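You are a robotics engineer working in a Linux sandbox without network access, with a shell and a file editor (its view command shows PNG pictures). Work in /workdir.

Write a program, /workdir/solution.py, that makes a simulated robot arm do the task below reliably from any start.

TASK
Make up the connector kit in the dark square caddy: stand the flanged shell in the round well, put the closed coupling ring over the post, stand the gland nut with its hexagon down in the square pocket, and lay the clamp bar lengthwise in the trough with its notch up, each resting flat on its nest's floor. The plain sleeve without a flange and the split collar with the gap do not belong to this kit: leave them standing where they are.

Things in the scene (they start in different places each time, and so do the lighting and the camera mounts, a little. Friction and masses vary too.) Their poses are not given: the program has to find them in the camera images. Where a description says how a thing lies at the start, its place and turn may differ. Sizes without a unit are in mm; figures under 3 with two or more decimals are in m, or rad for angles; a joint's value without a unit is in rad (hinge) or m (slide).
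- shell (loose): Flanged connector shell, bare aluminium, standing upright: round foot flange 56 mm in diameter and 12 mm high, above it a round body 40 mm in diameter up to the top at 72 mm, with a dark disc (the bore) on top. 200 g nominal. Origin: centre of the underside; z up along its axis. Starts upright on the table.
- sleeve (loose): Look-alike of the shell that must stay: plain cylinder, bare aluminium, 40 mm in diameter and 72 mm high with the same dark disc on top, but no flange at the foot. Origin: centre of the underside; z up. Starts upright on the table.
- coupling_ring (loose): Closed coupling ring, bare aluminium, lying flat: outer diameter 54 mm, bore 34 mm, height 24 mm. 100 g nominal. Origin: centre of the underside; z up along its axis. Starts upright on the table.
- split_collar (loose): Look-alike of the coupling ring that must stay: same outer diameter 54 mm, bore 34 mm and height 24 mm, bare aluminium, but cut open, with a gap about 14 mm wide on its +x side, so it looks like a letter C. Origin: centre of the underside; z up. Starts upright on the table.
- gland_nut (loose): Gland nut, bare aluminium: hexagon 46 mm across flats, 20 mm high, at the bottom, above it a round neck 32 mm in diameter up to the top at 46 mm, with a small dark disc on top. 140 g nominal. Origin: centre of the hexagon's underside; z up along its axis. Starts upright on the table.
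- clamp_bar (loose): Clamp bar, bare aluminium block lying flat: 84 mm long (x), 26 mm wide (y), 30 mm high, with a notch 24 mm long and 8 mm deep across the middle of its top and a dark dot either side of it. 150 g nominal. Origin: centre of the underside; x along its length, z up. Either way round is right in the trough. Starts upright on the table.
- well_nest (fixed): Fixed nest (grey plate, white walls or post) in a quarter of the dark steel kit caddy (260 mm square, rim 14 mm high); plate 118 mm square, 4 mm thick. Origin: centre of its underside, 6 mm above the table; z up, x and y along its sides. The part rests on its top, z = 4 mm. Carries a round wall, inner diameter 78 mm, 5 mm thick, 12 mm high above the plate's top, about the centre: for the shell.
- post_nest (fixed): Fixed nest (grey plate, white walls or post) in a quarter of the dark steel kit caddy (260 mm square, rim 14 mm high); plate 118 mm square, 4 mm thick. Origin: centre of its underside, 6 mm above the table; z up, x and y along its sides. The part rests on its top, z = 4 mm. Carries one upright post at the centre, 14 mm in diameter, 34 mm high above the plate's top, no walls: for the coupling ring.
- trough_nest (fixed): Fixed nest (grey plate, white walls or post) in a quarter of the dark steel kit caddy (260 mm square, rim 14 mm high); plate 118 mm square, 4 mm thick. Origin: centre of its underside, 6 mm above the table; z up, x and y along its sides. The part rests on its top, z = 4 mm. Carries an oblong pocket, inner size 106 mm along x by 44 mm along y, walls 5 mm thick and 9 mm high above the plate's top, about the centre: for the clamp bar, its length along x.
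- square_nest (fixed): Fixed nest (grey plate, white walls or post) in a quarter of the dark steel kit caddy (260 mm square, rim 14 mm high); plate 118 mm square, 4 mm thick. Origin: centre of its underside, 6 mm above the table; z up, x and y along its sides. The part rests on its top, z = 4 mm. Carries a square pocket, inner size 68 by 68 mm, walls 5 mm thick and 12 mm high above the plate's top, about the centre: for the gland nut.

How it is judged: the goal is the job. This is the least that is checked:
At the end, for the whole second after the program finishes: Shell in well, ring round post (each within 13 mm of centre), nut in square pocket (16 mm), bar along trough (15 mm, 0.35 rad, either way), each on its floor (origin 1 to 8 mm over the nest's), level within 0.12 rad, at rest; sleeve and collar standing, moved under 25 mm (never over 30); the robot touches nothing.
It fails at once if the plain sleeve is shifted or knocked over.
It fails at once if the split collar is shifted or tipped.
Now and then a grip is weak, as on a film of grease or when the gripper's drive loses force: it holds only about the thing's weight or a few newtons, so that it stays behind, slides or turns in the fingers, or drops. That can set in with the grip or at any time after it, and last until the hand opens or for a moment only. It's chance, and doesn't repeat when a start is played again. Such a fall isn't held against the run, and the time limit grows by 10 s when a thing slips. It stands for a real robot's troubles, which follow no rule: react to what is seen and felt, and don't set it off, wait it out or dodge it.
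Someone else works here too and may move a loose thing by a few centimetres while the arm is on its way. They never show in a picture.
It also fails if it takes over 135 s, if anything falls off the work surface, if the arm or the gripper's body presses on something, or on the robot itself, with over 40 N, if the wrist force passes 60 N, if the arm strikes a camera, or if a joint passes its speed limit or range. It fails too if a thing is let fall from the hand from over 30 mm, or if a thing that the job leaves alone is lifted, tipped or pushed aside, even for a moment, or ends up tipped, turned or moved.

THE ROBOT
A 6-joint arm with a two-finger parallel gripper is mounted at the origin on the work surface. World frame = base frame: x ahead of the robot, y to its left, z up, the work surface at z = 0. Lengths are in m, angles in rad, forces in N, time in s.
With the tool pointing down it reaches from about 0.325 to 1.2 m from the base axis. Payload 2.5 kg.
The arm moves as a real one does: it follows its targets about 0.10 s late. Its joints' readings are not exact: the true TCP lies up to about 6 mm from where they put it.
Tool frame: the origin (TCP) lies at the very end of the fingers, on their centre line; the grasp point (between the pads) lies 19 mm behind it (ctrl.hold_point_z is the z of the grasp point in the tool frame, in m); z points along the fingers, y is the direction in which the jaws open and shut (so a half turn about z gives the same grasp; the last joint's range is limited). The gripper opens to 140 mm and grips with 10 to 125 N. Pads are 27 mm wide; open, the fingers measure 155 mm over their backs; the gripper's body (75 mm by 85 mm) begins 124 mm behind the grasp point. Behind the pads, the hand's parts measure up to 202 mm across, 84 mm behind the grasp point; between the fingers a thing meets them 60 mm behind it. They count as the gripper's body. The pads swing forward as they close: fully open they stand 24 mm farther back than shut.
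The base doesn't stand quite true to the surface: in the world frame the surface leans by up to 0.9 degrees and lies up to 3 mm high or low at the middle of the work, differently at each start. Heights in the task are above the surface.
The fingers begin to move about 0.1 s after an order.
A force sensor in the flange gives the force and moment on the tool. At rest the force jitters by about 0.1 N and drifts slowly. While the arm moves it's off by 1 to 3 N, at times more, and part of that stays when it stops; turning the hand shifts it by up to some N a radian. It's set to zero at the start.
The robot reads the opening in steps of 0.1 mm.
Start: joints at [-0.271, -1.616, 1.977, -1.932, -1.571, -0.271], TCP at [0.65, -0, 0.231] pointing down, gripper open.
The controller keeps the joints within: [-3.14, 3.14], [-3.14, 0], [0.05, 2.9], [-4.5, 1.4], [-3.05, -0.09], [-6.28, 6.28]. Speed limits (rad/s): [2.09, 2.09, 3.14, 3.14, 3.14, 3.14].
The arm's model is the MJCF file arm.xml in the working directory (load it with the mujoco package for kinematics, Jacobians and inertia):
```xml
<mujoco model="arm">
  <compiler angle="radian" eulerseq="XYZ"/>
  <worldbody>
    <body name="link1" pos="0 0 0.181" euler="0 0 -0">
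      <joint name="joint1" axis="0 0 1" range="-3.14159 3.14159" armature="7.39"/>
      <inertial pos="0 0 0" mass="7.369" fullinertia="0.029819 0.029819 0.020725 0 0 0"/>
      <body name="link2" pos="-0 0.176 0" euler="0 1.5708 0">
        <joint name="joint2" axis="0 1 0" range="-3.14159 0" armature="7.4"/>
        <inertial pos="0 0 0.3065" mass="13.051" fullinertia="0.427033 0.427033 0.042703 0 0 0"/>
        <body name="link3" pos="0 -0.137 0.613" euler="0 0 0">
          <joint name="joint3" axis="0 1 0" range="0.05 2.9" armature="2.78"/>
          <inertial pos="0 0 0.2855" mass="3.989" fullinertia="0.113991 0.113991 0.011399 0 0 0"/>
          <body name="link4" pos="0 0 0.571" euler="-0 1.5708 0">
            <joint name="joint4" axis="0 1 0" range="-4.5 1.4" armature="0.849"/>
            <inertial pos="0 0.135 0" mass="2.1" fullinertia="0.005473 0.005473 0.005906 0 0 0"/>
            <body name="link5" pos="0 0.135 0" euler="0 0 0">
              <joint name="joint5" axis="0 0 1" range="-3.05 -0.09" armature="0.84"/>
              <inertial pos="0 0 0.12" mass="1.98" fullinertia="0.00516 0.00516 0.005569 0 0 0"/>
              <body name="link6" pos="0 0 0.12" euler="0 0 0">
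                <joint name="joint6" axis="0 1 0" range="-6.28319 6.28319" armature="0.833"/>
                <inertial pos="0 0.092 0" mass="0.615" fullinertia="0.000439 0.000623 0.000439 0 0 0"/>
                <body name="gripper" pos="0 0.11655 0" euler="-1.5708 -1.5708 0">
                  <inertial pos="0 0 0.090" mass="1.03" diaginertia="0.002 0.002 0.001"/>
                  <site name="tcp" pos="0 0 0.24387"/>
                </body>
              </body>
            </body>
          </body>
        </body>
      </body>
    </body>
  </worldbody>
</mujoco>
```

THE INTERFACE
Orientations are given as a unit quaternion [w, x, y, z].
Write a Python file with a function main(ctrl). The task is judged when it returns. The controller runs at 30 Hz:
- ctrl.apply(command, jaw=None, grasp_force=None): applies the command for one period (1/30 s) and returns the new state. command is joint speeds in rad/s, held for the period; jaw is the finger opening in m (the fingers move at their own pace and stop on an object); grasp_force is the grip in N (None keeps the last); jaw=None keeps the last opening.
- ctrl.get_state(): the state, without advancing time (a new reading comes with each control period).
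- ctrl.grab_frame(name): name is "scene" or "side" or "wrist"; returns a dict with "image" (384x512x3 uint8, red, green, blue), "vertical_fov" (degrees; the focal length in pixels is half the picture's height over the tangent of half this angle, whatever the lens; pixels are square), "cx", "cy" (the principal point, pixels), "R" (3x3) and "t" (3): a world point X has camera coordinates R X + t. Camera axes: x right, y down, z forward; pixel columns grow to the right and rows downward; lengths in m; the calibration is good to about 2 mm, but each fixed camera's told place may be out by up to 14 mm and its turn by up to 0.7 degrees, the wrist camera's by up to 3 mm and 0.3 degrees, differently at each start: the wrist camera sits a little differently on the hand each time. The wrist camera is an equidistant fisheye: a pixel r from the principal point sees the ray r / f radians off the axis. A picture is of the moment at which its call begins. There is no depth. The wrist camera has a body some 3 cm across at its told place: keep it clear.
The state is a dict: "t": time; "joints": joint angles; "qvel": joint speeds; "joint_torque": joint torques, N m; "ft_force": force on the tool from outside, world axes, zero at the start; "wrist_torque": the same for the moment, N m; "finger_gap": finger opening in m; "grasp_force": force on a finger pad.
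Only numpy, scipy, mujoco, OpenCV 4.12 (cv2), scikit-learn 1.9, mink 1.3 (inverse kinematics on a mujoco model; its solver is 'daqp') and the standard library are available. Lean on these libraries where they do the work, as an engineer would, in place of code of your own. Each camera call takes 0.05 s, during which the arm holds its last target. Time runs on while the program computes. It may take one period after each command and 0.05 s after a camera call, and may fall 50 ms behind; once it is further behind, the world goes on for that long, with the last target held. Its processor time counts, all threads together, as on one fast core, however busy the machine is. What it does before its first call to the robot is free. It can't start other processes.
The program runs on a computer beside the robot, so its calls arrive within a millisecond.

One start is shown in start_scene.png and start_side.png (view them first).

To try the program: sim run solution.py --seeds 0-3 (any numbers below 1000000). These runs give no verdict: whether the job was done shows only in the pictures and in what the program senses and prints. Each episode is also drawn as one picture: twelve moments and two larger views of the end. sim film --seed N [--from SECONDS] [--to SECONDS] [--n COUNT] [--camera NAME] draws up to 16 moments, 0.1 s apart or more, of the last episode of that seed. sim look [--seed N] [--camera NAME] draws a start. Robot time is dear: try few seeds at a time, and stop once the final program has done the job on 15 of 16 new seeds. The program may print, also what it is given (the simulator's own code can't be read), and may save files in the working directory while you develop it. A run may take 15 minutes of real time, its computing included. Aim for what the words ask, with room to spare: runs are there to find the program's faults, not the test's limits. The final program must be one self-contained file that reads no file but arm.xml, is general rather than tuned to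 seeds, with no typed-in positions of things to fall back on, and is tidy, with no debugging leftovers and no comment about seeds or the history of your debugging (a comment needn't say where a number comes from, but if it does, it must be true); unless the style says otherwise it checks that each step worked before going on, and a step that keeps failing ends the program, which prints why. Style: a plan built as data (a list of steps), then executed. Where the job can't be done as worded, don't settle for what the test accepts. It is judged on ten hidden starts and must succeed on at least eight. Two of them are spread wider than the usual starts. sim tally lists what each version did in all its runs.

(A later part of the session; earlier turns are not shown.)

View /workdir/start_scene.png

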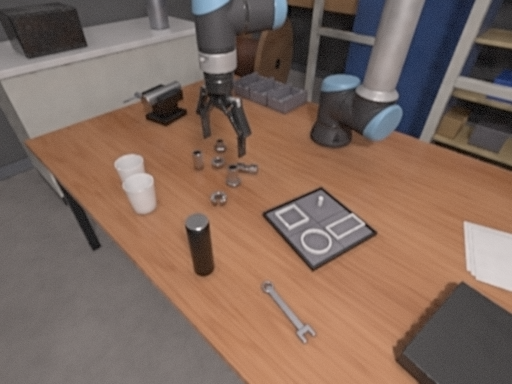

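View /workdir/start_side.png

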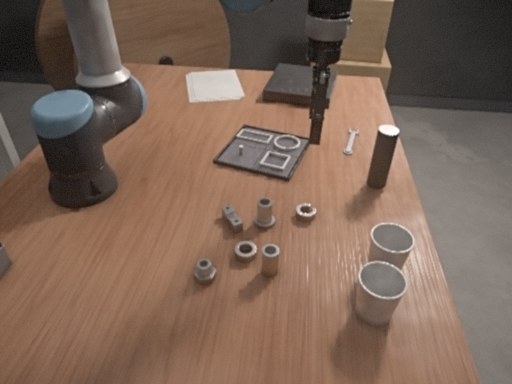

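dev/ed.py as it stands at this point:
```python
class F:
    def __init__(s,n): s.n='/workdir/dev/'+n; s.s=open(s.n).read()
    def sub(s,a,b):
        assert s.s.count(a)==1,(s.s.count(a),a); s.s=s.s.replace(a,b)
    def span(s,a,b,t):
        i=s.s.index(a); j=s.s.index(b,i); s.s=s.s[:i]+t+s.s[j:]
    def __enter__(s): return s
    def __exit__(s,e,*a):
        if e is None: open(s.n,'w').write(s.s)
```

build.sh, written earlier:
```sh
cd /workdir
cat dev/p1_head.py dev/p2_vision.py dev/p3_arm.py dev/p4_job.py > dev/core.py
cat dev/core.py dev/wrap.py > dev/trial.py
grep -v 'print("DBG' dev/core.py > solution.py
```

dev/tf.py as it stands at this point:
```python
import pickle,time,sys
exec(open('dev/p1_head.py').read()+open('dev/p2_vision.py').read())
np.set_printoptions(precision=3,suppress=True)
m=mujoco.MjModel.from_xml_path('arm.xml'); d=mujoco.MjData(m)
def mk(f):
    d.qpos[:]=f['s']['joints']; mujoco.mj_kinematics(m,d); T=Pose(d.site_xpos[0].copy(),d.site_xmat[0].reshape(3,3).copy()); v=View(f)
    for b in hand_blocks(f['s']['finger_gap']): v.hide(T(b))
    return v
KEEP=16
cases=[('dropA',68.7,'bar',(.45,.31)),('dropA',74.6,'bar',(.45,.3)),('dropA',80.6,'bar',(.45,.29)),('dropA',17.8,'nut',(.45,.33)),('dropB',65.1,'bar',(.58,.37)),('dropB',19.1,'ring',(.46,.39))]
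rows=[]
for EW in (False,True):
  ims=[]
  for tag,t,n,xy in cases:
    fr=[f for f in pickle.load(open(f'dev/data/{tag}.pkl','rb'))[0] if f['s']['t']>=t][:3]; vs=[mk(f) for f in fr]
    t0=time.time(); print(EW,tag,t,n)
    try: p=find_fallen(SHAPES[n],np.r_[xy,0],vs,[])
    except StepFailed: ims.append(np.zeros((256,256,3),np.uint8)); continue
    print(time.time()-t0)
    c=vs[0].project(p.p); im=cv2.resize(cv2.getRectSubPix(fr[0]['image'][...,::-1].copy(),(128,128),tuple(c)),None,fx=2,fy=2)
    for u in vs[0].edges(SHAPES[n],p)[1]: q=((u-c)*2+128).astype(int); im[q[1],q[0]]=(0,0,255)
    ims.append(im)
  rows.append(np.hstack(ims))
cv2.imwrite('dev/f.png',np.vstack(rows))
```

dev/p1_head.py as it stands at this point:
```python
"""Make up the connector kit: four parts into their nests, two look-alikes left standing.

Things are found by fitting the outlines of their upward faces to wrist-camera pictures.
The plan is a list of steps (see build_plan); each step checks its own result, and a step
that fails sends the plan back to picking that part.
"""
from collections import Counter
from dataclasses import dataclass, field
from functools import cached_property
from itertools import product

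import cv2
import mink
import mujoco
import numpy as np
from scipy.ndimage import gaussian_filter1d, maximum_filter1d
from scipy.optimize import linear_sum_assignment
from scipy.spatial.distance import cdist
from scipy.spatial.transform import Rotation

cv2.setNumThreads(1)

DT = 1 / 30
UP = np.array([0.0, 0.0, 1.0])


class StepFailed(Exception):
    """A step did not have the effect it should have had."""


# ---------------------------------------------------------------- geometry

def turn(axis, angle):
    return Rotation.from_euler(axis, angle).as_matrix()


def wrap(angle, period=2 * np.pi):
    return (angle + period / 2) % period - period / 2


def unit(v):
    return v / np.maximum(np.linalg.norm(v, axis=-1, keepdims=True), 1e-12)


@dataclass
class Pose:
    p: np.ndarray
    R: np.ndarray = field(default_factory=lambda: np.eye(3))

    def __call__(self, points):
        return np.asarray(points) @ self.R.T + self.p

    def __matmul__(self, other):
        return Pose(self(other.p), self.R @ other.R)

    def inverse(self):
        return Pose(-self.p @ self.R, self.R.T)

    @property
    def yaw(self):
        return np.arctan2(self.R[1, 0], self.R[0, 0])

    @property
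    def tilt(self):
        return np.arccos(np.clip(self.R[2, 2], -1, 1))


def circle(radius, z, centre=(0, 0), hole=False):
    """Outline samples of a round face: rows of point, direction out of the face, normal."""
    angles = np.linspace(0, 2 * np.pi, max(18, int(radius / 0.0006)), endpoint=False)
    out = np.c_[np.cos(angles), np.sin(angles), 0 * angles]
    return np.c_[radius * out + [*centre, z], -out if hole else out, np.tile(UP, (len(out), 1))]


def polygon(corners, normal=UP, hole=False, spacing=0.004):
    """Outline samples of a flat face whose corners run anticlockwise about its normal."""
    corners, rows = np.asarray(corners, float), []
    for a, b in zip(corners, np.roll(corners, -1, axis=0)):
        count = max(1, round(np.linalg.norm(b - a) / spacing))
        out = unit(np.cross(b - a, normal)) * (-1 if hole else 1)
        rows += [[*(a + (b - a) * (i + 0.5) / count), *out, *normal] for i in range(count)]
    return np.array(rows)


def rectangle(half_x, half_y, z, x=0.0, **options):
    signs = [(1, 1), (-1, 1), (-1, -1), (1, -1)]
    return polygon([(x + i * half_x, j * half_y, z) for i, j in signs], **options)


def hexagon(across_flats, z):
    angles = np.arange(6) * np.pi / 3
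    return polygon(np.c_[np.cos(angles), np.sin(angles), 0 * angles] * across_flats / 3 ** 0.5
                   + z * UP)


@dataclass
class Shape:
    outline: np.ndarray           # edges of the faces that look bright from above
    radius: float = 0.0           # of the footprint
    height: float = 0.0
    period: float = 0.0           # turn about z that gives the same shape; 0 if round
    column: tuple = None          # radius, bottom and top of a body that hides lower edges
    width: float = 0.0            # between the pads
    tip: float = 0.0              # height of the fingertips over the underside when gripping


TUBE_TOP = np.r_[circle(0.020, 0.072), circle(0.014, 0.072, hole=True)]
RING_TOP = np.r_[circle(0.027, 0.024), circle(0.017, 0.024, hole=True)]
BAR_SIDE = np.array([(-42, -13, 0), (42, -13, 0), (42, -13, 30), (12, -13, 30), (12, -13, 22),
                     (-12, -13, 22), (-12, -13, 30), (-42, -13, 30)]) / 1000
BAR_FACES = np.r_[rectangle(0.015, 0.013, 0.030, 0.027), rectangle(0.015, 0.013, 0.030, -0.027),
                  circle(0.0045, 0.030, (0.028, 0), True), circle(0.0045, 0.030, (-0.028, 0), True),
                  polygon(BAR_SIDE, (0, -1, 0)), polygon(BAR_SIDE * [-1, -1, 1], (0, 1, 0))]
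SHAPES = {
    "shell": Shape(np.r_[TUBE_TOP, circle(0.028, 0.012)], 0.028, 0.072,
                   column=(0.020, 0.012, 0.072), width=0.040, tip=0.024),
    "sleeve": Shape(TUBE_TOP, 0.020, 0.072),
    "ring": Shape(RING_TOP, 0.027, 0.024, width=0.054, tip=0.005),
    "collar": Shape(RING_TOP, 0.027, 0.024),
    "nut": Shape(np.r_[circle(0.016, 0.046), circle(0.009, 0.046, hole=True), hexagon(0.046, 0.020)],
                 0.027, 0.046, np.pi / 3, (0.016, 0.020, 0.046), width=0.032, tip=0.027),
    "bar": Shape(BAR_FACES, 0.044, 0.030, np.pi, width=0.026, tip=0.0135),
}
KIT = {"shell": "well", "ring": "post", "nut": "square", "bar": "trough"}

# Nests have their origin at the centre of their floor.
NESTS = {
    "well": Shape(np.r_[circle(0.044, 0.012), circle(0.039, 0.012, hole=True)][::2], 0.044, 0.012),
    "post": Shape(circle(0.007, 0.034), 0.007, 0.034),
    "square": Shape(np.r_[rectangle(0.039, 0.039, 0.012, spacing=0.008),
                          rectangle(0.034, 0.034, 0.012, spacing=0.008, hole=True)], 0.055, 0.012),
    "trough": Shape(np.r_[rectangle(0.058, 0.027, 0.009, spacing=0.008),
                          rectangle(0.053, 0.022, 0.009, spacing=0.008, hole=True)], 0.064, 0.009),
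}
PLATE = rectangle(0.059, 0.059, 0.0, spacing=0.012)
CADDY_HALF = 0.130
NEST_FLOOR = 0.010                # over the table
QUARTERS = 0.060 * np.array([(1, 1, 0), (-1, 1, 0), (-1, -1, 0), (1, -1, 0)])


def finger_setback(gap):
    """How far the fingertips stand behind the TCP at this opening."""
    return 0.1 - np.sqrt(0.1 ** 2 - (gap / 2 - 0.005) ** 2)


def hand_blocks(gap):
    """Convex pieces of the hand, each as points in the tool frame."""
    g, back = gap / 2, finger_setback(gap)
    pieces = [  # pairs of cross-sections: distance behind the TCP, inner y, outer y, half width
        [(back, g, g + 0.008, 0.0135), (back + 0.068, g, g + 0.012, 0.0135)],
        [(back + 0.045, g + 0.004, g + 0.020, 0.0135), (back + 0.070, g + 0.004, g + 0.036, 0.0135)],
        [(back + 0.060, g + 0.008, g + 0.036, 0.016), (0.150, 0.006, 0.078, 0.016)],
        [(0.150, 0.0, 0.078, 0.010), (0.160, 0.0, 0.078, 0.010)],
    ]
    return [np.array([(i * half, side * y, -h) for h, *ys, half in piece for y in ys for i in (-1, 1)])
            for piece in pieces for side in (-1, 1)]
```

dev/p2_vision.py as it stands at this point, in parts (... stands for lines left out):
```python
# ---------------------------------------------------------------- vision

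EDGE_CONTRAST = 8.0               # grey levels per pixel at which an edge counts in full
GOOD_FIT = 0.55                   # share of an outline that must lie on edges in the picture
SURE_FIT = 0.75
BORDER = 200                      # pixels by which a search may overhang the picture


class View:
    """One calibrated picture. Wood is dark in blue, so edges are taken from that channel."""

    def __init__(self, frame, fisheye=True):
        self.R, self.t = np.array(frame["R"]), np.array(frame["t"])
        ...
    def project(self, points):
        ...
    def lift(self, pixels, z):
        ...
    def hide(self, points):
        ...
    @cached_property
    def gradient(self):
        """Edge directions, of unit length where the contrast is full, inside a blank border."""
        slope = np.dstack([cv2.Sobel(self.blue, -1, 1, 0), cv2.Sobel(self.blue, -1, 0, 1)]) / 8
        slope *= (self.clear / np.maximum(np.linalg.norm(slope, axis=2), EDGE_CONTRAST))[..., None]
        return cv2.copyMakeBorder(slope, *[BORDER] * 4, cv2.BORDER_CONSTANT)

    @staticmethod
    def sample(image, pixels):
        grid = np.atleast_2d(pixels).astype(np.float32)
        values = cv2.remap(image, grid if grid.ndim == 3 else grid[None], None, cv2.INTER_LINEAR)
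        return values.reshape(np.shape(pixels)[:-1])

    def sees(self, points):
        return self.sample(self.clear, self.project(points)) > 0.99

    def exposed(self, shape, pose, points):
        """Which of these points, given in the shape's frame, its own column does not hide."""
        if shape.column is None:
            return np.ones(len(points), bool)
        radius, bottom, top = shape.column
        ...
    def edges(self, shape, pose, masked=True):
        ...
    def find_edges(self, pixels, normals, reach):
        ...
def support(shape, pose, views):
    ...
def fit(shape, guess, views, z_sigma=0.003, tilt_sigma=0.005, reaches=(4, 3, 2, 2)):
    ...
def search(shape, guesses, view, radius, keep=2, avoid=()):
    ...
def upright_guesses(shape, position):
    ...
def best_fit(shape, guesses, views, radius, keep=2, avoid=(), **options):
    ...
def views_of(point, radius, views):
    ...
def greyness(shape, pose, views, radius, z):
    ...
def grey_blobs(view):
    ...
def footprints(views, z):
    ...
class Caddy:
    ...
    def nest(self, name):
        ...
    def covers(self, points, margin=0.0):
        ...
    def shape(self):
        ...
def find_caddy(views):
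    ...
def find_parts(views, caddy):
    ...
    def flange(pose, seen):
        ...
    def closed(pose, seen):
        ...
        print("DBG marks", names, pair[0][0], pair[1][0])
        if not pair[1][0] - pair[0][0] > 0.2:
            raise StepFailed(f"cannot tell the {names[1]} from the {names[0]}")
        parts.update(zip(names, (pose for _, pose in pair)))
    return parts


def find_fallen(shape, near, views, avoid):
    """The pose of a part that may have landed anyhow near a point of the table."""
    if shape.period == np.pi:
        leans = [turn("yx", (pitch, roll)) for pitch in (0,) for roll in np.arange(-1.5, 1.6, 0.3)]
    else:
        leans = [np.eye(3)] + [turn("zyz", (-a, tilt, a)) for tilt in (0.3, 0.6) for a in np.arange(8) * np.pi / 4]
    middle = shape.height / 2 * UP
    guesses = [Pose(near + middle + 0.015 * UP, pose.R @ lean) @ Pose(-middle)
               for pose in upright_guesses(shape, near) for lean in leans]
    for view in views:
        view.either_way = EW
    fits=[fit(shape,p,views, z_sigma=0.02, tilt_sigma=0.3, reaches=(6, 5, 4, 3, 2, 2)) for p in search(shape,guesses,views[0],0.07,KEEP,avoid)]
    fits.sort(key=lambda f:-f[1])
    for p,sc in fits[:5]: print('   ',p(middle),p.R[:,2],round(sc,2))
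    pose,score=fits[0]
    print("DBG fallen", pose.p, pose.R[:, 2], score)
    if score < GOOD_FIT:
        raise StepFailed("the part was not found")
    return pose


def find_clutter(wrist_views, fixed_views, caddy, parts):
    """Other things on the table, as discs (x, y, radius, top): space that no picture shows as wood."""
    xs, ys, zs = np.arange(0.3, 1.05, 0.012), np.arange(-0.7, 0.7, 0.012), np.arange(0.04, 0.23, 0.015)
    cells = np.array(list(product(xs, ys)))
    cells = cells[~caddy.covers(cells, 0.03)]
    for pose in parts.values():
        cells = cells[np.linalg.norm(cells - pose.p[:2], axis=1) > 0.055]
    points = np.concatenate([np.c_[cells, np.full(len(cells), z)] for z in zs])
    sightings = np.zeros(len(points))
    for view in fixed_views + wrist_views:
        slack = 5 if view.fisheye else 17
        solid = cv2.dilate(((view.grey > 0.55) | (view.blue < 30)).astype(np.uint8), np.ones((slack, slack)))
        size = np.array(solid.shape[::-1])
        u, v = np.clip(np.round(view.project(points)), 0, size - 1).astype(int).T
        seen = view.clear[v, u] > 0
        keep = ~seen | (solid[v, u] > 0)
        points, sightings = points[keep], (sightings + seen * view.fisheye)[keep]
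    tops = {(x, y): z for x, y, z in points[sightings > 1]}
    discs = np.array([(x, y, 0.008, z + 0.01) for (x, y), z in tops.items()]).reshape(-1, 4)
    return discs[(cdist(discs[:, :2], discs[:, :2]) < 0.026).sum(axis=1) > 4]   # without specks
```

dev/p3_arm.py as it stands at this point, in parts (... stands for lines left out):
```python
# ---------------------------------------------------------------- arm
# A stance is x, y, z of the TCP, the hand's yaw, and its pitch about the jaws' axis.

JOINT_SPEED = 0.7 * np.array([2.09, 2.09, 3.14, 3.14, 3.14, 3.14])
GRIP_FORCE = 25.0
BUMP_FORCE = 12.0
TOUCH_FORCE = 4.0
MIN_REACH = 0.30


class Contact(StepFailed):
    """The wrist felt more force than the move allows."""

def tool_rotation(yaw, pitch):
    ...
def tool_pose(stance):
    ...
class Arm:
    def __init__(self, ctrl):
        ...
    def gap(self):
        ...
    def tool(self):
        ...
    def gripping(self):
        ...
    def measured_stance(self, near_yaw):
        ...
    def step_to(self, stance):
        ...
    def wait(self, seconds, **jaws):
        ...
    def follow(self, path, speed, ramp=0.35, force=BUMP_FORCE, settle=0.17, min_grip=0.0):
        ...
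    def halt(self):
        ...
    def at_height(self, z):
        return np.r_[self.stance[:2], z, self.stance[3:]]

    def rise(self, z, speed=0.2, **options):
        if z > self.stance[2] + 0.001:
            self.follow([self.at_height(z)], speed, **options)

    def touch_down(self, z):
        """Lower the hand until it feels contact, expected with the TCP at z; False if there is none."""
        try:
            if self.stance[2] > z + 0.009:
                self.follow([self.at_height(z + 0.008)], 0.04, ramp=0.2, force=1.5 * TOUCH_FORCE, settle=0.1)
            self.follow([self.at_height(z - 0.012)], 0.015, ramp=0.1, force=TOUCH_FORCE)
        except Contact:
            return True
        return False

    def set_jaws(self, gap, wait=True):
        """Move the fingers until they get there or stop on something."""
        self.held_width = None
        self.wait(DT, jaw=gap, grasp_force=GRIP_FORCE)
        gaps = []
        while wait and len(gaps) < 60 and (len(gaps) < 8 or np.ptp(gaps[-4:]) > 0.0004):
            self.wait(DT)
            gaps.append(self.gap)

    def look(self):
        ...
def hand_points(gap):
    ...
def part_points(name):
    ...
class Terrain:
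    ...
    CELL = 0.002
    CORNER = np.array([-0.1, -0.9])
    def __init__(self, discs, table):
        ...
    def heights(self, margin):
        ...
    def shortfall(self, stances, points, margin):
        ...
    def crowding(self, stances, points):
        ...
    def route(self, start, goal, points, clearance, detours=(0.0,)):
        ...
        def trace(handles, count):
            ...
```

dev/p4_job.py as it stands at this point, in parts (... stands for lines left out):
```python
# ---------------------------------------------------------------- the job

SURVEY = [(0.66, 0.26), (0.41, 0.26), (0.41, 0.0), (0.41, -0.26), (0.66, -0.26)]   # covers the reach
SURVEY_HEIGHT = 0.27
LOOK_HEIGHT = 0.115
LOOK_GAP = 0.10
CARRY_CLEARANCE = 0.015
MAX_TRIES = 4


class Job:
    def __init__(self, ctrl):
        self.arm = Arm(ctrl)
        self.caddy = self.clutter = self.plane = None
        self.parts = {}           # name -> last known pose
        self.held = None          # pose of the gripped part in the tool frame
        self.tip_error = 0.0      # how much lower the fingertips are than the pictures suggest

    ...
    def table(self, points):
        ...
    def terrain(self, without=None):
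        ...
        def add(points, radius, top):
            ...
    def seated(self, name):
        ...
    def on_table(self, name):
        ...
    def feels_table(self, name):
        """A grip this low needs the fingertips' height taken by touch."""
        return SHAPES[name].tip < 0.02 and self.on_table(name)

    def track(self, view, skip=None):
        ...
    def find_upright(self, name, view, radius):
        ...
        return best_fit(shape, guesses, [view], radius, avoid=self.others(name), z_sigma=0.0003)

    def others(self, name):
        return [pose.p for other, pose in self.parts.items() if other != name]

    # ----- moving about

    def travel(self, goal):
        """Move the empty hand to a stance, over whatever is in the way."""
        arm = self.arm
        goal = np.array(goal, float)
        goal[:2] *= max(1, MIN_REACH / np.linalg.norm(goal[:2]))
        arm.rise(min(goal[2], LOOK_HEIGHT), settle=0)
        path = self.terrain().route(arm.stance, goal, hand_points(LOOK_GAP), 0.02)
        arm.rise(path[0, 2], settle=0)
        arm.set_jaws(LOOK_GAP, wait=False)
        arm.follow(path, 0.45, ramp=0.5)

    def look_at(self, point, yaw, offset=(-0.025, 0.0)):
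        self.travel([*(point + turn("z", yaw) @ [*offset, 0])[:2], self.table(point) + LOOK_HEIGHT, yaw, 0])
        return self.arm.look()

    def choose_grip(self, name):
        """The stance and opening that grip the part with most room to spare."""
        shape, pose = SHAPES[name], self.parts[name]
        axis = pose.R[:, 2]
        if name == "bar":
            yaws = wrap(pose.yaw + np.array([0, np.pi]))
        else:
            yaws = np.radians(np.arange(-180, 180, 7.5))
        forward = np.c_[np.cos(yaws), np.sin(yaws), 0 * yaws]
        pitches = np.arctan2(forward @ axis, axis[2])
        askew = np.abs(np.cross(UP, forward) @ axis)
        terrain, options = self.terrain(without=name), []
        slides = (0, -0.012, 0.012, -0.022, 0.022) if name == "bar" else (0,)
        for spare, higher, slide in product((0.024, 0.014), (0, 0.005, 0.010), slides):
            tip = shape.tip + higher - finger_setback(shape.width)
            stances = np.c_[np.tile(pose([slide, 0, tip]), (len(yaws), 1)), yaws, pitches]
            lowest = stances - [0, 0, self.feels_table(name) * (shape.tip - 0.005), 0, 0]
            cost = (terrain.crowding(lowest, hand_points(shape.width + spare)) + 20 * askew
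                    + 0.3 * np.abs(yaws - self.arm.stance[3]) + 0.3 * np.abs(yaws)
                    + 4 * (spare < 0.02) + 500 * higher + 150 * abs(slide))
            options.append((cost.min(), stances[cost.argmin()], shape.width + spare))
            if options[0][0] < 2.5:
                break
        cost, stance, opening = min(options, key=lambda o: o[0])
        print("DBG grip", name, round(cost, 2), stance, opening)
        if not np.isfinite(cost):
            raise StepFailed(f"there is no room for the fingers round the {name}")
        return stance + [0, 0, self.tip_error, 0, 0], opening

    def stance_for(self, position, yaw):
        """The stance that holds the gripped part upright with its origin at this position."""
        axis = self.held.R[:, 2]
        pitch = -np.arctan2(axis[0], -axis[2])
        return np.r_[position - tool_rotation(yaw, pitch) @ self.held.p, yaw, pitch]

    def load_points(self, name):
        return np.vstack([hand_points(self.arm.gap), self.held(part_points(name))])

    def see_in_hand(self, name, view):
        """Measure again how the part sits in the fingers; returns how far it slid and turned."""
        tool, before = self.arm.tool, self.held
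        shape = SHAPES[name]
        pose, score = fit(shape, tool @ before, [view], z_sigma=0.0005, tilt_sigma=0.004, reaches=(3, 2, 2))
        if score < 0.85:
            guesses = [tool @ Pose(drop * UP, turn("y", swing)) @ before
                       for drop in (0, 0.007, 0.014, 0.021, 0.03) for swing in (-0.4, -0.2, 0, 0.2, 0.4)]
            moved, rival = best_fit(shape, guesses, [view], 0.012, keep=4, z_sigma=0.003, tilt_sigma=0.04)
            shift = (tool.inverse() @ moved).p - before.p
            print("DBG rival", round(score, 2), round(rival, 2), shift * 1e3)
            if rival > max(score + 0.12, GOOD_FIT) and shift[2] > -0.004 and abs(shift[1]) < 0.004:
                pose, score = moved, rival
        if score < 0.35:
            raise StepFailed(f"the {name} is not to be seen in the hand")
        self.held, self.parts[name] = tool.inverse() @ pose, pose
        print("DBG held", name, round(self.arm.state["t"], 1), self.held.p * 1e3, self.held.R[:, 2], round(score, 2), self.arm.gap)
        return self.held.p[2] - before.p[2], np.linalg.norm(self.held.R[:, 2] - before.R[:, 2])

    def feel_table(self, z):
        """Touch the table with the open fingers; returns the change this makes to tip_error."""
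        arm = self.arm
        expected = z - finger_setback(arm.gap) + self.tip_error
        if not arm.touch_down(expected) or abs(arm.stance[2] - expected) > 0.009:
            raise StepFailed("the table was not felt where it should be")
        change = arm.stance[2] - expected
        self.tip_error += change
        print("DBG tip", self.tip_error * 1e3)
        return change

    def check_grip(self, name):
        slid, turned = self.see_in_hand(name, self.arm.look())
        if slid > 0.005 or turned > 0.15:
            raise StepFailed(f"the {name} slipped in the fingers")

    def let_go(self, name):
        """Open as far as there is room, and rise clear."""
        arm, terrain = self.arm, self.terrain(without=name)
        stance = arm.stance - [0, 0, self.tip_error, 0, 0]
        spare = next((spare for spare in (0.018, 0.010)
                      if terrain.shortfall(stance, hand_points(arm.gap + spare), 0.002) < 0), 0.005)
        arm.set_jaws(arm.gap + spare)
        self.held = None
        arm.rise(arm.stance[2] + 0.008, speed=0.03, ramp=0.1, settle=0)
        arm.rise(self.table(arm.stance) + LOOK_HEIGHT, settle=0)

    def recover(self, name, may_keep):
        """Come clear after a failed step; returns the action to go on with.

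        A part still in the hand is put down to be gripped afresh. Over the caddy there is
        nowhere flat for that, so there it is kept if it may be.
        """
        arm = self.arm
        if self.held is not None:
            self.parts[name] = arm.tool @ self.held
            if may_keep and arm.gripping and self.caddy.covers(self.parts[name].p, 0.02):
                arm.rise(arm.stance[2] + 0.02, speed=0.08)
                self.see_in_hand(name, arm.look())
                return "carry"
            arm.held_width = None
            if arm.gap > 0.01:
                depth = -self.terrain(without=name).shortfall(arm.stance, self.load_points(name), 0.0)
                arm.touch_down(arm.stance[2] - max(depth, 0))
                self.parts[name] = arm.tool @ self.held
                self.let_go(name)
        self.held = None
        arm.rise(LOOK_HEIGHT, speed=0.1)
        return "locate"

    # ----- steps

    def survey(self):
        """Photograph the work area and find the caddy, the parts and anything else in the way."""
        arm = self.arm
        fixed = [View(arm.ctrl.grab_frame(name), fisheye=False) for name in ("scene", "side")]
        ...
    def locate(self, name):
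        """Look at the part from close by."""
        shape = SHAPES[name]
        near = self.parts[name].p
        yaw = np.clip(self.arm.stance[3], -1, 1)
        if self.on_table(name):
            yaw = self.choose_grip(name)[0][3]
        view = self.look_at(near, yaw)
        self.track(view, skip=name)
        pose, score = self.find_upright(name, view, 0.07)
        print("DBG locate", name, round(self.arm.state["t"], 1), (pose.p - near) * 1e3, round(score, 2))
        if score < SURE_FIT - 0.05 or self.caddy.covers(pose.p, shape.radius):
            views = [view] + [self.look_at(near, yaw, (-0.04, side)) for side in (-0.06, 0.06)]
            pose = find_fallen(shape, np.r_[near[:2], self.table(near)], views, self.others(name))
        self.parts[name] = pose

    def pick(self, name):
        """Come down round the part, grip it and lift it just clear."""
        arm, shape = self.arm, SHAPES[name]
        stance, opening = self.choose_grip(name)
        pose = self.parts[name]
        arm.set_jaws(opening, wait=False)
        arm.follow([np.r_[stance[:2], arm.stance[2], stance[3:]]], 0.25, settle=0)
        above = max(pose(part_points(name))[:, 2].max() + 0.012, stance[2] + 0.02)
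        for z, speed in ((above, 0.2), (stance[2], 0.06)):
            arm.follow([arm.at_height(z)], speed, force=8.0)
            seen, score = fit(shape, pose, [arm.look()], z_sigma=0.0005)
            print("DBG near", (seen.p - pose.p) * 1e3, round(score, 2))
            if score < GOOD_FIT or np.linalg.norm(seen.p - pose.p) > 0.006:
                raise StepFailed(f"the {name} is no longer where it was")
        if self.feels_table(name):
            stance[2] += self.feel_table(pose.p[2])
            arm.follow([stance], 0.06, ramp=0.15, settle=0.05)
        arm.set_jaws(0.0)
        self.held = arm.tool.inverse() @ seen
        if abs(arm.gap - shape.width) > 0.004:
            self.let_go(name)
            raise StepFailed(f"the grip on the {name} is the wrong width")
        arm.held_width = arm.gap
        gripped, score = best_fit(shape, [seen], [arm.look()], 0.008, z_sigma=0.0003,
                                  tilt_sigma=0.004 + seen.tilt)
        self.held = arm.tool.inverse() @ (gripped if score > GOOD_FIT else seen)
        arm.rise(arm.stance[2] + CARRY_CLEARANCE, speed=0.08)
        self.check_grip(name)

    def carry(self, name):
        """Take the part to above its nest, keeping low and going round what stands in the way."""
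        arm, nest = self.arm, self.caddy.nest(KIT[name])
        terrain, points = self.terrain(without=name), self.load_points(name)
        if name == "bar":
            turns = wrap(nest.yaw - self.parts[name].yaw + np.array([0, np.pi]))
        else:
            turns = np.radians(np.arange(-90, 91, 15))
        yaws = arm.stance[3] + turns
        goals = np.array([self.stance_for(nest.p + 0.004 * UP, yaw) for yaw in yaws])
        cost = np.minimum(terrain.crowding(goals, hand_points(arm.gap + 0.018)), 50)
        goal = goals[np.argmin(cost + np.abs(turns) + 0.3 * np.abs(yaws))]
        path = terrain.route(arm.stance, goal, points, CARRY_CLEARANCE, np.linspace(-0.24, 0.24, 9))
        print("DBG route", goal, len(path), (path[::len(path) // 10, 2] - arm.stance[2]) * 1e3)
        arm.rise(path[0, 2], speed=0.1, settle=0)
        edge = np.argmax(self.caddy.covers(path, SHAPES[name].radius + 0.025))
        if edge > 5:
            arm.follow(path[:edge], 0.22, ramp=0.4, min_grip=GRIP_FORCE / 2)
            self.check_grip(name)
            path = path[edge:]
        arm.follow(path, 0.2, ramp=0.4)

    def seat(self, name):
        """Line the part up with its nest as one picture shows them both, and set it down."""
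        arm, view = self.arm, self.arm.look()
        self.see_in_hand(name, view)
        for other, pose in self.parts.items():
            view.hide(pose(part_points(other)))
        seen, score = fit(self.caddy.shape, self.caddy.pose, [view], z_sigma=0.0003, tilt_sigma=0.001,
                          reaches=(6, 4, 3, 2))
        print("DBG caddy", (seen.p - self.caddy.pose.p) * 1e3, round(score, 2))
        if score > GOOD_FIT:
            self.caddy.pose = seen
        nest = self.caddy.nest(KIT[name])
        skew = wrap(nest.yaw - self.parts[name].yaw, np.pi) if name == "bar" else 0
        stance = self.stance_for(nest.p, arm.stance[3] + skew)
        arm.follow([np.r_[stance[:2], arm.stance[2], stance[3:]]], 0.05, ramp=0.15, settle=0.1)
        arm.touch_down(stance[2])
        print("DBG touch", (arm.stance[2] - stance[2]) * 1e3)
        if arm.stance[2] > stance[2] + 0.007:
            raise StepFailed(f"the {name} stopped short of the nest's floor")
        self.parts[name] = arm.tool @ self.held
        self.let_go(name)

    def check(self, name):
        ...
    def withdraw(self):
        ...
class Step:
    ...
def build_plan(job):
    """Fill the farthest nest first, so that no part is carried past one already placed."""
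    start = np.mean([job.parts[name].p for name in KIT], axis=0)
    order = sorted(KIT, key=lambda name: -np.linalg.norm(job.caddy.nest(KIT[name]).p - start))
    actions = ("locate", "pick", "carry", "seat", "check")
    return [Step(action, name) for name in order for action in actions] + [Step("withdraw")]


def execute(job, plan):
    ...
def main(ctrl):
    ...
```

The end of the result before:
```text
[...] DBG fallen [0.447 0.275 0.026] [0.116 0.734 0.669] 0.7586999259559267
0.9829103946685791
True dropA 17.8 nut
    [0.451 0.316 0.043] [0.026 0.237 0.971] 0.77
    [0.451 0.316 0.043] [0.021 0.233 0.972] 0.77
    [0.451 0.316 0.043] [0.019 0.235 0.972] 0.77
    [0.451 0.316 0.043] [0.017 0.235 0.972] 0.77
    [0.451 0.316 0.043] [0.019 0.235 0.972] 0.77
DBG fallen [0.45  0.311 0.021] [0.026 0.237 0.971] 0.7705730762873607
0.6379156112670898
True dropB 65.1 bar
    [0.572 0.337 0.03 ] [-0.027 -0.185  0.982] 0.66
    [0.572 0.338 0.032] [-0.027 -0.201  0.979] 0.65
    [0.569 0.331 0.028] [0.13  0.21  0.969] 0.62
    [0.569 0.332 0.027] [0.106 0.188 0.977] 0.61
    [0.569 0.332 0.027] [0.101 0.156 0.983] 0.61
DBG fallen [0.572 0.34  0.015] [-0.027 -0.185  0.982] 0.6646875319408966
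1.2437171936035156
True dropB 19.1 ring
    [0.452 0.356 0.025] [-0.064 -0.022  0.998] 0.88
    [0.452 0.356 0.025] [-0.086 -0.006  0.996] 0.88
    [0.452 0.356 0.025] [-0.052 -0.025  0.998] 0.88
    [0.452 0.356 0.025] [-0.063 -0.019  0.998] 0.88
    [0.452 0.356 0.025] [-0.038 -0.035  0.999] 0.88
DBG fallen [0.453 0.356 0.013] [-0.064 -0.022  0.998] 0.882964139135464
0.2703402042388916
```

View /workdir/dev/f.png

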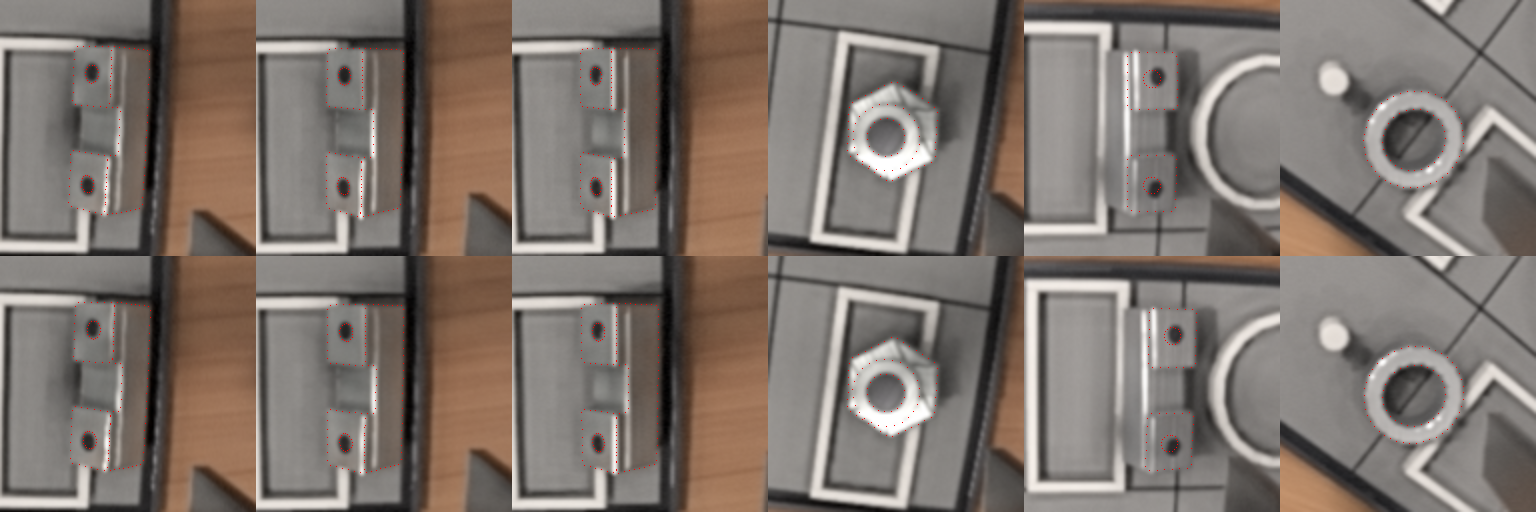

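```bash
cd /workdir/dev; python - <<'EOF'
from ed import F
with F('p1_head.py') as f:
    f.sub("width=0.026, tip=0.0135","width=0.026, tip=0.013")
    f.sub("width=0.032, tip=0.027","width=0.032, tip=0.025")
    f.sub("width=0.040, tip=0.024","width=0.040, tip=0.022")
    f.sub("KIT = {","BAR_LENGTH = 0.084\nKIT = {")
with F('p2_vision.py') as f:
    f.span("def find_fallen","def find_clutter",'''def find_fallen(name, near, views, avoid):
    """The pose of a part that may have landed anyhow near a point of the table."""
    shape = SHAPES[name]
    if name == "bar":
        turns = [turn("xz", (roll, yaw)) for roll in np.arange(-1.5, 1.6, 0.3)
                 for yaw in np.arange(0, np.pi, np.pi / 18)]
    else:
        turns = [turn("zyz", (spin, tilt, heading)) for tilt, count in ((0, 1), (0.3, 8), (0.6, 12))
                 for heading in np.arange(count) * 2 * np.pi / count
                 for spin in np.arange(0, shape.period or 0.1, np.pi / 9)]
    guesses = [Pose(near + (shape.height / 2 + 0.012) * UP, R) @ Pose(-shape.height / 2 * UP) for R in turns]
    for view in views:
        view.either_way = True
    free = dict(z_sigma=0.02, tilt_sigma=0.3, reaches=(6, 5, 4, 3, 2, 2))
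    pose, score = best_fit(shape, guesses, views, 0.07, keep=14, avoid=avoid, **free)
    top = Pose(shape.height * UP)   # the top is the surest feature: try other leans about it
    leans = [top @ Pose(0 * UP, turn(axis, a)) @ top.inverse() for axis in "xy" for a in (-0.5, -0.25, 0.25, 0.5)]
    pose, score = max([(pose, score)] + [fit(shape, pose @ lean, views, **free) for lean in leans],
                      key=lambda f: f[1])
    print("DBG fallen", pose.p, pose.R[:, 2], score)
    if score < 0.62:
        raise StepFailed(f"the {name} was not found")
    return pose


''')
with F('p3_arm.py') as f:
    f.sub("GRIP_FORCE = 25.0\nBUMP_FORCE = 12.0\nTOUCH_FORCE = 4.0","GRIP_FORCE = 18.0\nBUMP_FORCE = 10.0\nTOUCH_FORCE = 3.5")
    f.span("    def touch_down","    def set_jaws",'''    def touch_down(self, lowest, speed):
        """Creep down until the wrist feels contact; False if there is none above the lowest height."""
        try:
            self.follow([self.at_height(lowest)], speed, ramp=0.1, force=TOUCH_FORCE)
        except Contact:
            self.step_to(self.at_height(self.stance[2] + 0.0005))
            return True
        return False

''')
with F('p4_job.py') as f:
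    f.sub("self.tip_error = 0.0      # how much lower the fingertips are than the pictures suggest\n",
      "self.tip_error = 0.004    # how much lower the fingertips are than the pictures suggest\n        self.table_felt = False\n")
    f.sub("return SHAPES[name].tip < 0.02 and self.on_table(name)","return not self.table_felt and SHAPES[name].tip < 0.02 and self.on_table(name)")
    f.span("    def choose_grip","    def stance_for",'''    def needs_righting(self, name):
        return self.parts[name].tilt > (0.4 if name == "bar" else 0.55)

    def choose_grip(self, name):
        """The stance, opening and expected width of the grip with most room to spare.

        The hand leans with a leaning part. For one that has to be righted it leans half as far,
        so that it can lean the other way to set it down; the bar is then taken by its ends.
        """
        shape, pose, righting = SHAPES[name], self.parts[name], self.needs_righting(name)
        axis, width, slides = pose.R[:, 2], shape.width, (0,)
        if name != "bar":
            yaws = np.radians(np.arange(-180, 180, 7.5))
        elif righting and abs(pose.R[2, 1]) > abs(pose.R[2, 0]):
            yaws, width = wrap(pose.yaw + np.array([-np.pi / 2, np.pi / 2])), BAR_LENGTH
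        else:
            yaws, slides = wrap(pose.yaw + np.array([0, np.pi])), (0, -0.012, 0.012, -0.022, 0.022)
        forward = np.c_[np.cos(yaws), np.sin(yaws), 0 * yaws]
        pitches = np.arctan2(forward @ axis, axis[2]) * (0.5 if righting else 1)
        approach = tool_rotation(yaws, pitches)[:, :, 2]
        awkward = (20 * np.abs(np.cross(UP, forward) @ axis) + 1e3 * (np.abs(pitches) > 1)
                   + 0.3 * np.abs(yaws - self.arm.stance[3]) + 0.3 * np.abs(yaws))
        depth = (shape.height - shape.tip) / 2
        terrain, options = self.terrain(without=name), []
        for spare, higher, slide in product((0.024, 0.014), (0, 0.004, 0.008, 0.013), slides):
            tcp = pose([slide, 0, shape.tip + depth]) + approach * (depth - higher + finger_setback(width))
            stances = np.c_[tcp, yaws, pitches]
            lowest = stances - [0, 0, self.feels_table(name) * (shape.tip - 0.005), 0, 0]
            points = np.vstack([hand_points(width + spare), hand_points(width)])
            cost = terrain.crowding(lowest, points) + awkward + 4 * (spare < 0.02) + 500 * higher + 150 * abs(slide)
            options.append((cost.min(), stances[cost.argmin()], width + spare))
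            if options[0][0] < 2.5:
                break
        cost, stance, opening = min(options, key=lambda o: o[0])
        print("DBG grip", name, round(cost, 2), stance, opening)
        if cost > 1e3:
            raise StepFailed(f"there is no room for the fingers round the {name}")
        return stance + [0, 0, self.tip_error, 0, 0], opening, width

''')
    f.sub("rival > max(score + 0.12, GOOD_FIT)","rival > max(score + 0.18, GOOD_FIT)")
    f.sub("        if score < 0.85:\n","        if score < 0.75:\n")
    f.span("    def feel_table","    def check_grip",'''    def feel_table(self, z):
        """Touch the table with the open fingers; returns the change this makes to tip_error."""
        arm = self.arm
        expected = z - finger_setback(arm.gap) + self.tip_error
        if not arm.touch_down(expected - 0.008, 0.005) or arm.stance[2] > expected + 0.007:
            raise StepFailed("the table was not felt where it should be")
        change = arm.stance[2] - expected
        self.tip_error, self.table_felt = self.tip_error + change, True
        print("DBG tip", self.tip_error * 1e3)
        return change

''')
    f.span("            self.parts[name] = arm.tool @ self.held\n            if may_keep","        self.held = None\n        arm.rise(LOOK",'''            self.parts[name] = arm.tool @ self.held
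            if arm.gripping:
                keep = may_keep and self.caddy.covers(self.parts[name].p, 0.02)
                if keep:
                    arm.rise(arm.stance[2] + 0.015, speed=0.05)
                with suppress(StepFailed):
                    self.see_in_hand(name, arm.look())
                    if keep:
                        return "carry"
            arm.held_width = None
            if arm.gap > 0.01:
                self.put_down(name)
''')
    f.sub("    def recover(self",'''    def put_down(self, name):
        """Lower the part gently on to whatever is under it, and let go."""
        arm, terrain = self.arm, self.terrain(without=name)
        depth = -terrain.shortfall(arm.stance, self.held(part_points(name)), 0.0)
        arm.touch_down(arm.stance[2] - max(depth, 0) - 0.012, 0.008)
        self.parts[name] = arm.tool @ self.held
        self.let_go(name)

    def recover(self''')
    f.sub("find_fallen(shape, np.r_","find_fallen(name, np.r_")
    f.span("    def pick(self","    def carry",'''    def stand_up(self, name):
        """If the part has toppled, stand it on a free spot of the table."""
        if not self.needs_righting(name):
            return
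        self.pick(name)
        arm, terrain, points = self.arm, self.terrain(without=name), self.load_points(name)
        spots = self.parts[name].p + np.array(list(product(*[np.linspace(-0.24, 0.24, 17)] * 2, [0])))
        spots[:, 2] = self.table(spots) + 0.006
        reach = np.linalg.norm(spots[:, :2], axis=1)
        spots = spots[(reach > 0.42) & (reach < 0.75) & ~self.caddy.covers(spots, 0.06)]
        goals = self.stance_for(0 * UP, arm.stance[3]) + np.c_[spots, np.zeros((len(spots), 2))]
        cost = terrain.crowding(goals, points) + 3 * np.linalg.norm((goals - arm.stance)[:, :2], axis=1)
        if not np.isfinite(cost).any():
            raise StepFailed(f"there is nowhere to stand the {name}")
        path = terrain.route(arm.stance, goals[np.argmin(cost)], points, 0.012, DETOURS)
        arm.rise(path[0, 2], speed=0.1, settle=0)
        arm.follow(path, 0.15)
        self.put_down(name)
        self.locate(name)
        if self.needs_righting(name):
            raise StepFailed(f"the {name} did not stay upright")

    def pick(self, name):
        """Come down round the part, grip it and lift it just clear."""
        arm, shape, pose = self.arm, SHAPES[name], self.parts[name]
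        stance, opening, width = self.choose_grip(name)
        steady = self.on_table(name)
        self.travel(np.r_[stance[:2], arm.stance[2], stance[3:]], opening, settle=0)
        above = max(pose(part_points(name))[:, 2].max() + 0.016, stance[2] + 0.015)
        bottom = stance[2] + (0.004 if self.feels_table(name) and name == "ring" else 0)
        for z, speed in ((above, 0.2), (bottom, 0.05 if steady else 0.012)):
            arm.follow([arm.at_height(z)], speed, force=7.0)
            view = arm.look()
            view.either_way = not steady
            seen, score = fit(shape, pose, [view], z_sigma=0.0005)
            print("DBG near", (seen.p - pose.p) * 1e3, round(score, 2))
            if score < (GOOD_FIT if steady else POOR_FIT) or np.linalg.norm(seen.p - pose.p) > 0.006:
                raise StepFailed(f"the {name} is no longer where it was")
        if self.feels_table(name):
            stance[2] += self.feel_table(pose.p[2])
            arm.follow([stance], 0.06, ramp=0.15, settle=0.05, force=3 * BUMP_FORCE)
        arm.set_jaws(0.0)
        if abs(arm.gap - width) > 0.004:
            arm.set_jaws(opening)
            raise StepFailed(f"the grip on the {name} is the wrong width")
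        arm.held_width = arm.gap
        self.held = self.squared(arm.tool.inverse() @ seen, name)
        gripped, score = best_fit(shape, [arm.tool @ self.held], [arm.look()], 0.006, z_sigma=0.0003)
        if score > GOOD_FIT:
            self.held = arm.tool.inverse() @ gripped
        arm.rise(arm.stance[2] + CARRY_CLEARANCE, speed=0.06, force=2 * BUMP_FORCE)
        self.check_grip(name)

''')
    f.sub("    def load_points",'''    @staticmethod
    def squared(held, name):
        """A pose in the tool frame once the closing pads have turned the part square to them."""
        axis, middle = held.R[:, 2], (SHAPES[name].tip + SHAPES[name].height) / 2 * UP
        R = Rotation.align_vectors([axis * [1, 0, 1]], [axis])[0].as_matrix() @ held.R
        return Pose(held(middle) * [1, 0, 1] - R @ middle, R)

    def load_points''')
    f.sub("def travel(self, goal):","def travel(self, goal, gap=LOOK_GAP, **options):")
    f.sub("goal, hand_points(LOOK_GAP), 0.02)","goal, hand_points(max(gap, arm.gap)), 0.015)")
    f.sub("arm.set_jaws(LOOK_GAP, wait=False)\n        arm.follow(path, 0.45, ramp=0.5)","arm.set_jaws(gap, wait=False)\n        arm.follow(path, 0.45, ramp=0.5, **options)")
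    f.sub("np.linspace(-0.24, 0.24, 9))","DETOURS)")
    f.sub("MAX_TRIES = 4","DETOURS = np.linspace(-0.24, 0.24, 9)\nMAX_TRIES = 4")
    f.sub("arm.follow(path, 0.2, ramp=0.4)","arm.follow(path, 0.15, ramp=0.4, force=8.0)")
    f.sub("        arm.touch_down(stance[2])\n",'''        arm.follow([arm.at_height(stance[2] + 0.007)], 0.025, ramp=0.15, force=6.0, settle=0.07)
        arm.touch_down(stance[2] - 0.010, 0.010)
''')
    f.sub('''        if arm.stance[2] > stance[2] + 0.007:
            raise StepFailed(f"the {name} stopped short of the nest's floor")
''','')
    f.sub('("locate", "pick",','("locate", "stand_up", "pick",')
    f.sub("score < 0.35","score < POOR_FIT")
with F('p2_vision.py') as f:
    f.sub("SURE_FIT = 0.75\n","SURE_FIT = 0.75\nPOOR_FIT = 0.30\n")
with F('p1_head.py') as f:
    f.sub("from dataclasses","from contextlib import suppress\nfrom dataclasses")
EOF
cat > topple.py <<'EOF'

# topple parts on purpose, for testing recovery only
_pick=Job.pick; _done=set(); _nr=Job.needs_righting
def pick(self,name):
    if name in _done or name not in TOPPLE: return _pick(self,name)
    _done.add(name); arm=self.arm
    if name=='bar':
        p=self.parts[name]; self.parts[name]=Pose(p.p,p.R@turn('x',0.02)); Job.needs_righting=lambda s,n:True
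    try: _pick(self,name)
    finally: Job.needs_righting=_nr
    terrain,points=self.terrain(without=name),self.load_points(name)
    spots=self.parts[name].p+np.array(list(product(*[np.linspace(-.24,.24,17)]*2,[0])))
    r=np.linalg.norm(spots[:,:2],axis=1); spots=spots[(r>.45)&(r<.7)&~self.caddy.covers(spots,.08)]
    d=cdist(spots[:,:2],terrain.discs[:,:2]).min(1); s=spots[np.argmax(np.minimum(d,.13)-.05*np.linalg.norm(spots-self.parts[name].p,axis=1))]
    path=terrain.route(arm.stance,np.r_[s[:2],0.02,arm.stance[3],1.0],points,0.008,DETOURS)
    arm.rise(path[0,2]); arm.follow(path,.15); self.parts[name]=arm.tool@self.held
    arm.set_jaws(arm.gap+.03); self.held=None; arm.rise(.13); arm.follow([np.r_[arm.stance[:4],0]],.2)
    raise StepFailed('TOPPLED')
Job.pick=pick
_bp=build_plan
def build_plan(job): return [s for s in _bp(job) if s.part in TOPPLE]
_ex=execute
def execute(job,plan):
    if len(plan)==1: return _ex(job,plan)
    for n in TOPPLE: _ex(job,[s for s in plan if s.part==n])
MAX_TRIES=2
EOF
echo '(cat dev/trial.py dev/topple.py; echo "TOPPLE=[\"bar\",\"shell\",\"nut\"]") > dev/top.py' >> build.sh; cd ..; sh dev/build.sh;  sim run dev/top.py --seeds 4 > dev/out.txt; grep -v -E "DBG (marks|caddy)" dev/out.txt | cut -c1-170
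```

```text
seed 4: ran (85.82 s, 3.72 s of it while the program computed)
  peaks (forces smoothed over 0.04 s; joint_speed as a share of its limit): {'wrist_N': 13.73, 'joint_speed': 0.67}
  printed:
    DBG 7.1 [-0.008 -0.003  0.006] [-2.193  0.689 -0.586 -0.38   1.116  0.425  0.929] [0.455 0.292 0.013] {'nut': array([ 0.524, -0.133]), 'bar': array([ 0.357, -0.414]),
    DBG grip bar 0.74 [ 0.357 -0.414  0.018 -0.74  -0.001] 0.05
    DBG locate bar 8.8 [-1.124 -1.716 -0.604] 0.88
    DBG grip bar 2.03 [ 0.356 -0.416  0.011  0.823  0.01 ] 0.10800000000000001
    DBG near [-0.061 -2.138  0.398] 0.83
    DBG near [-0.121 -2.231  0.494] 0.8
    DBG tip 5.051722159303742
    DBG held bar 19.1 [-1.912  0.016 10.316] [ 0.01  -0.001 -1.   ] 0.8 0.08318500000000001
    At 22.9 s, pick failed: TOPPLED.
    DBG locate bar 23.8 [-15.082  56.243 -33.3  ] 0.41
    DBG fallen [ 0.332 -0.387  0.017] [0.65  0.749 0.13 ] 0.9756308895797721
    DBG grip bar 2.28 [ 0.341 -0.377  0.011  0.856  0.72 ] 0.10800000000000001
    DBG near [ 0.161  0.738 -0.131] 0.58
    DBG near [ 1.142  2.761 -0.212] 0.66
    DBG rival 0.36 0.7 [-4.285  1.603 31.924]
    DBG held bar 34.2 [-12.692   1.603  38.677] [ 0.527 -0.027 -0.85 ] 0.7 0.083054
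    At 34.2 s, stand_up failed: the bar slipped in the fingers.
    DBG rival 0.7 0.71 [-4.568 -1.232 13.32 ]
    DBG held bar 34.2 [-12.64    1.513  38.518] [ 0.527 -0.027 -0.849] 0.7 0.083054
    DBG locate bar 38.8 [-15.424  56.881   6.414] 0.4
    DBG fallen [ 0.333 -0.387  0.016] [0.647 0.746 0.158] 0.978220343189208
    DBG grip bar 2.26 [ 0.342 -0.376  0.011  0.857  0.706] 0.10800000000000001
    DBG near [ 0.253  1.395 -0.121] 0.57
    DBG near [ 1.159  2.858 -0.131] 0.64
    DBG rival 0.32 0.69 [-16.652   3.978  25.449]
    DBG held bar 49.2 [-24.843   3.978  32.358] [ 0.82  -0.019 -0.572] 0.69 0.083054
    At 49.2 s, stand_up failed: the bar slipped in the fingers.
    Giving up: stand_up failed 2 times.
    DBG grip shell 0.26 [0.562 0.054 0.022 0.    0.   ] 0.064
    DBG locate shell 51.9 [-0.716 -0.849  0.318] 0.9
    DBG grip shell 0.02 [ 0.561  0.054  0.022  0.    -0.002] 0.064
    DBG near [-0.351 -0.122 -0.173] 0.91
    DBG near [-0.52  -0.437 -0.143] 0.93
    DBG held shell 56.3 [-0.53   0.551 26.167] [-0.003  0.002 -1.   ] 0.95 0.039431
    At 60.2 s, pick failed: TOPPLED.
    DBG locate shell 61.1 [  66.787   -3.853 -160.597] 0.16
    At 64.0 s, locate failed: the hand met something.
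    DBG locate shell 64.9 [  66.486   -3.9   -160.598] 0.15
    At 67.7 s, locate failed: the hand met something.
    Giving up: locate failed 2 times.
    DBG grip nut 0.01 [ 0.524 -0.133  0.025  0.     0.001] 0.056
    DBG locate nut 68.9 [-0.536 -0.441  2.199] 0.82
    DBG grip nut 0.0 [ 0.524 -0.134  0.027  0.     0.001] 0.056
    DBG near [-0.458 -0.109  0.002] 0.77
    DBG near [-0.616 -0.254  0.04 ] 0.77
    DBG held nut 72.8 [-0.658  0.637 29.465] [-0.001  0.    -1.   ] 0.77 0.030654000000000004
    At 77.2 s, pick failed: TOPPLED.
    DBG locate nut 78.1 [ -49.397   18.584 -167.233] 0.34
    At 80.9 s, locate failed: the hand met something.
    DBG locate nut 81.8 [ -49.378   18.668 -167.232] 0.36
    At 84.5 s, locate failed: the hand met something.
    Giving up: locate failed 2 times.
    log 1ccf2
    weak [(17.12, 0.0), (17.26, 2.8), (17.39, 0.0)]
seed 4 drawn, picture: /workdir/pics/film_16_4.png
1 run
```

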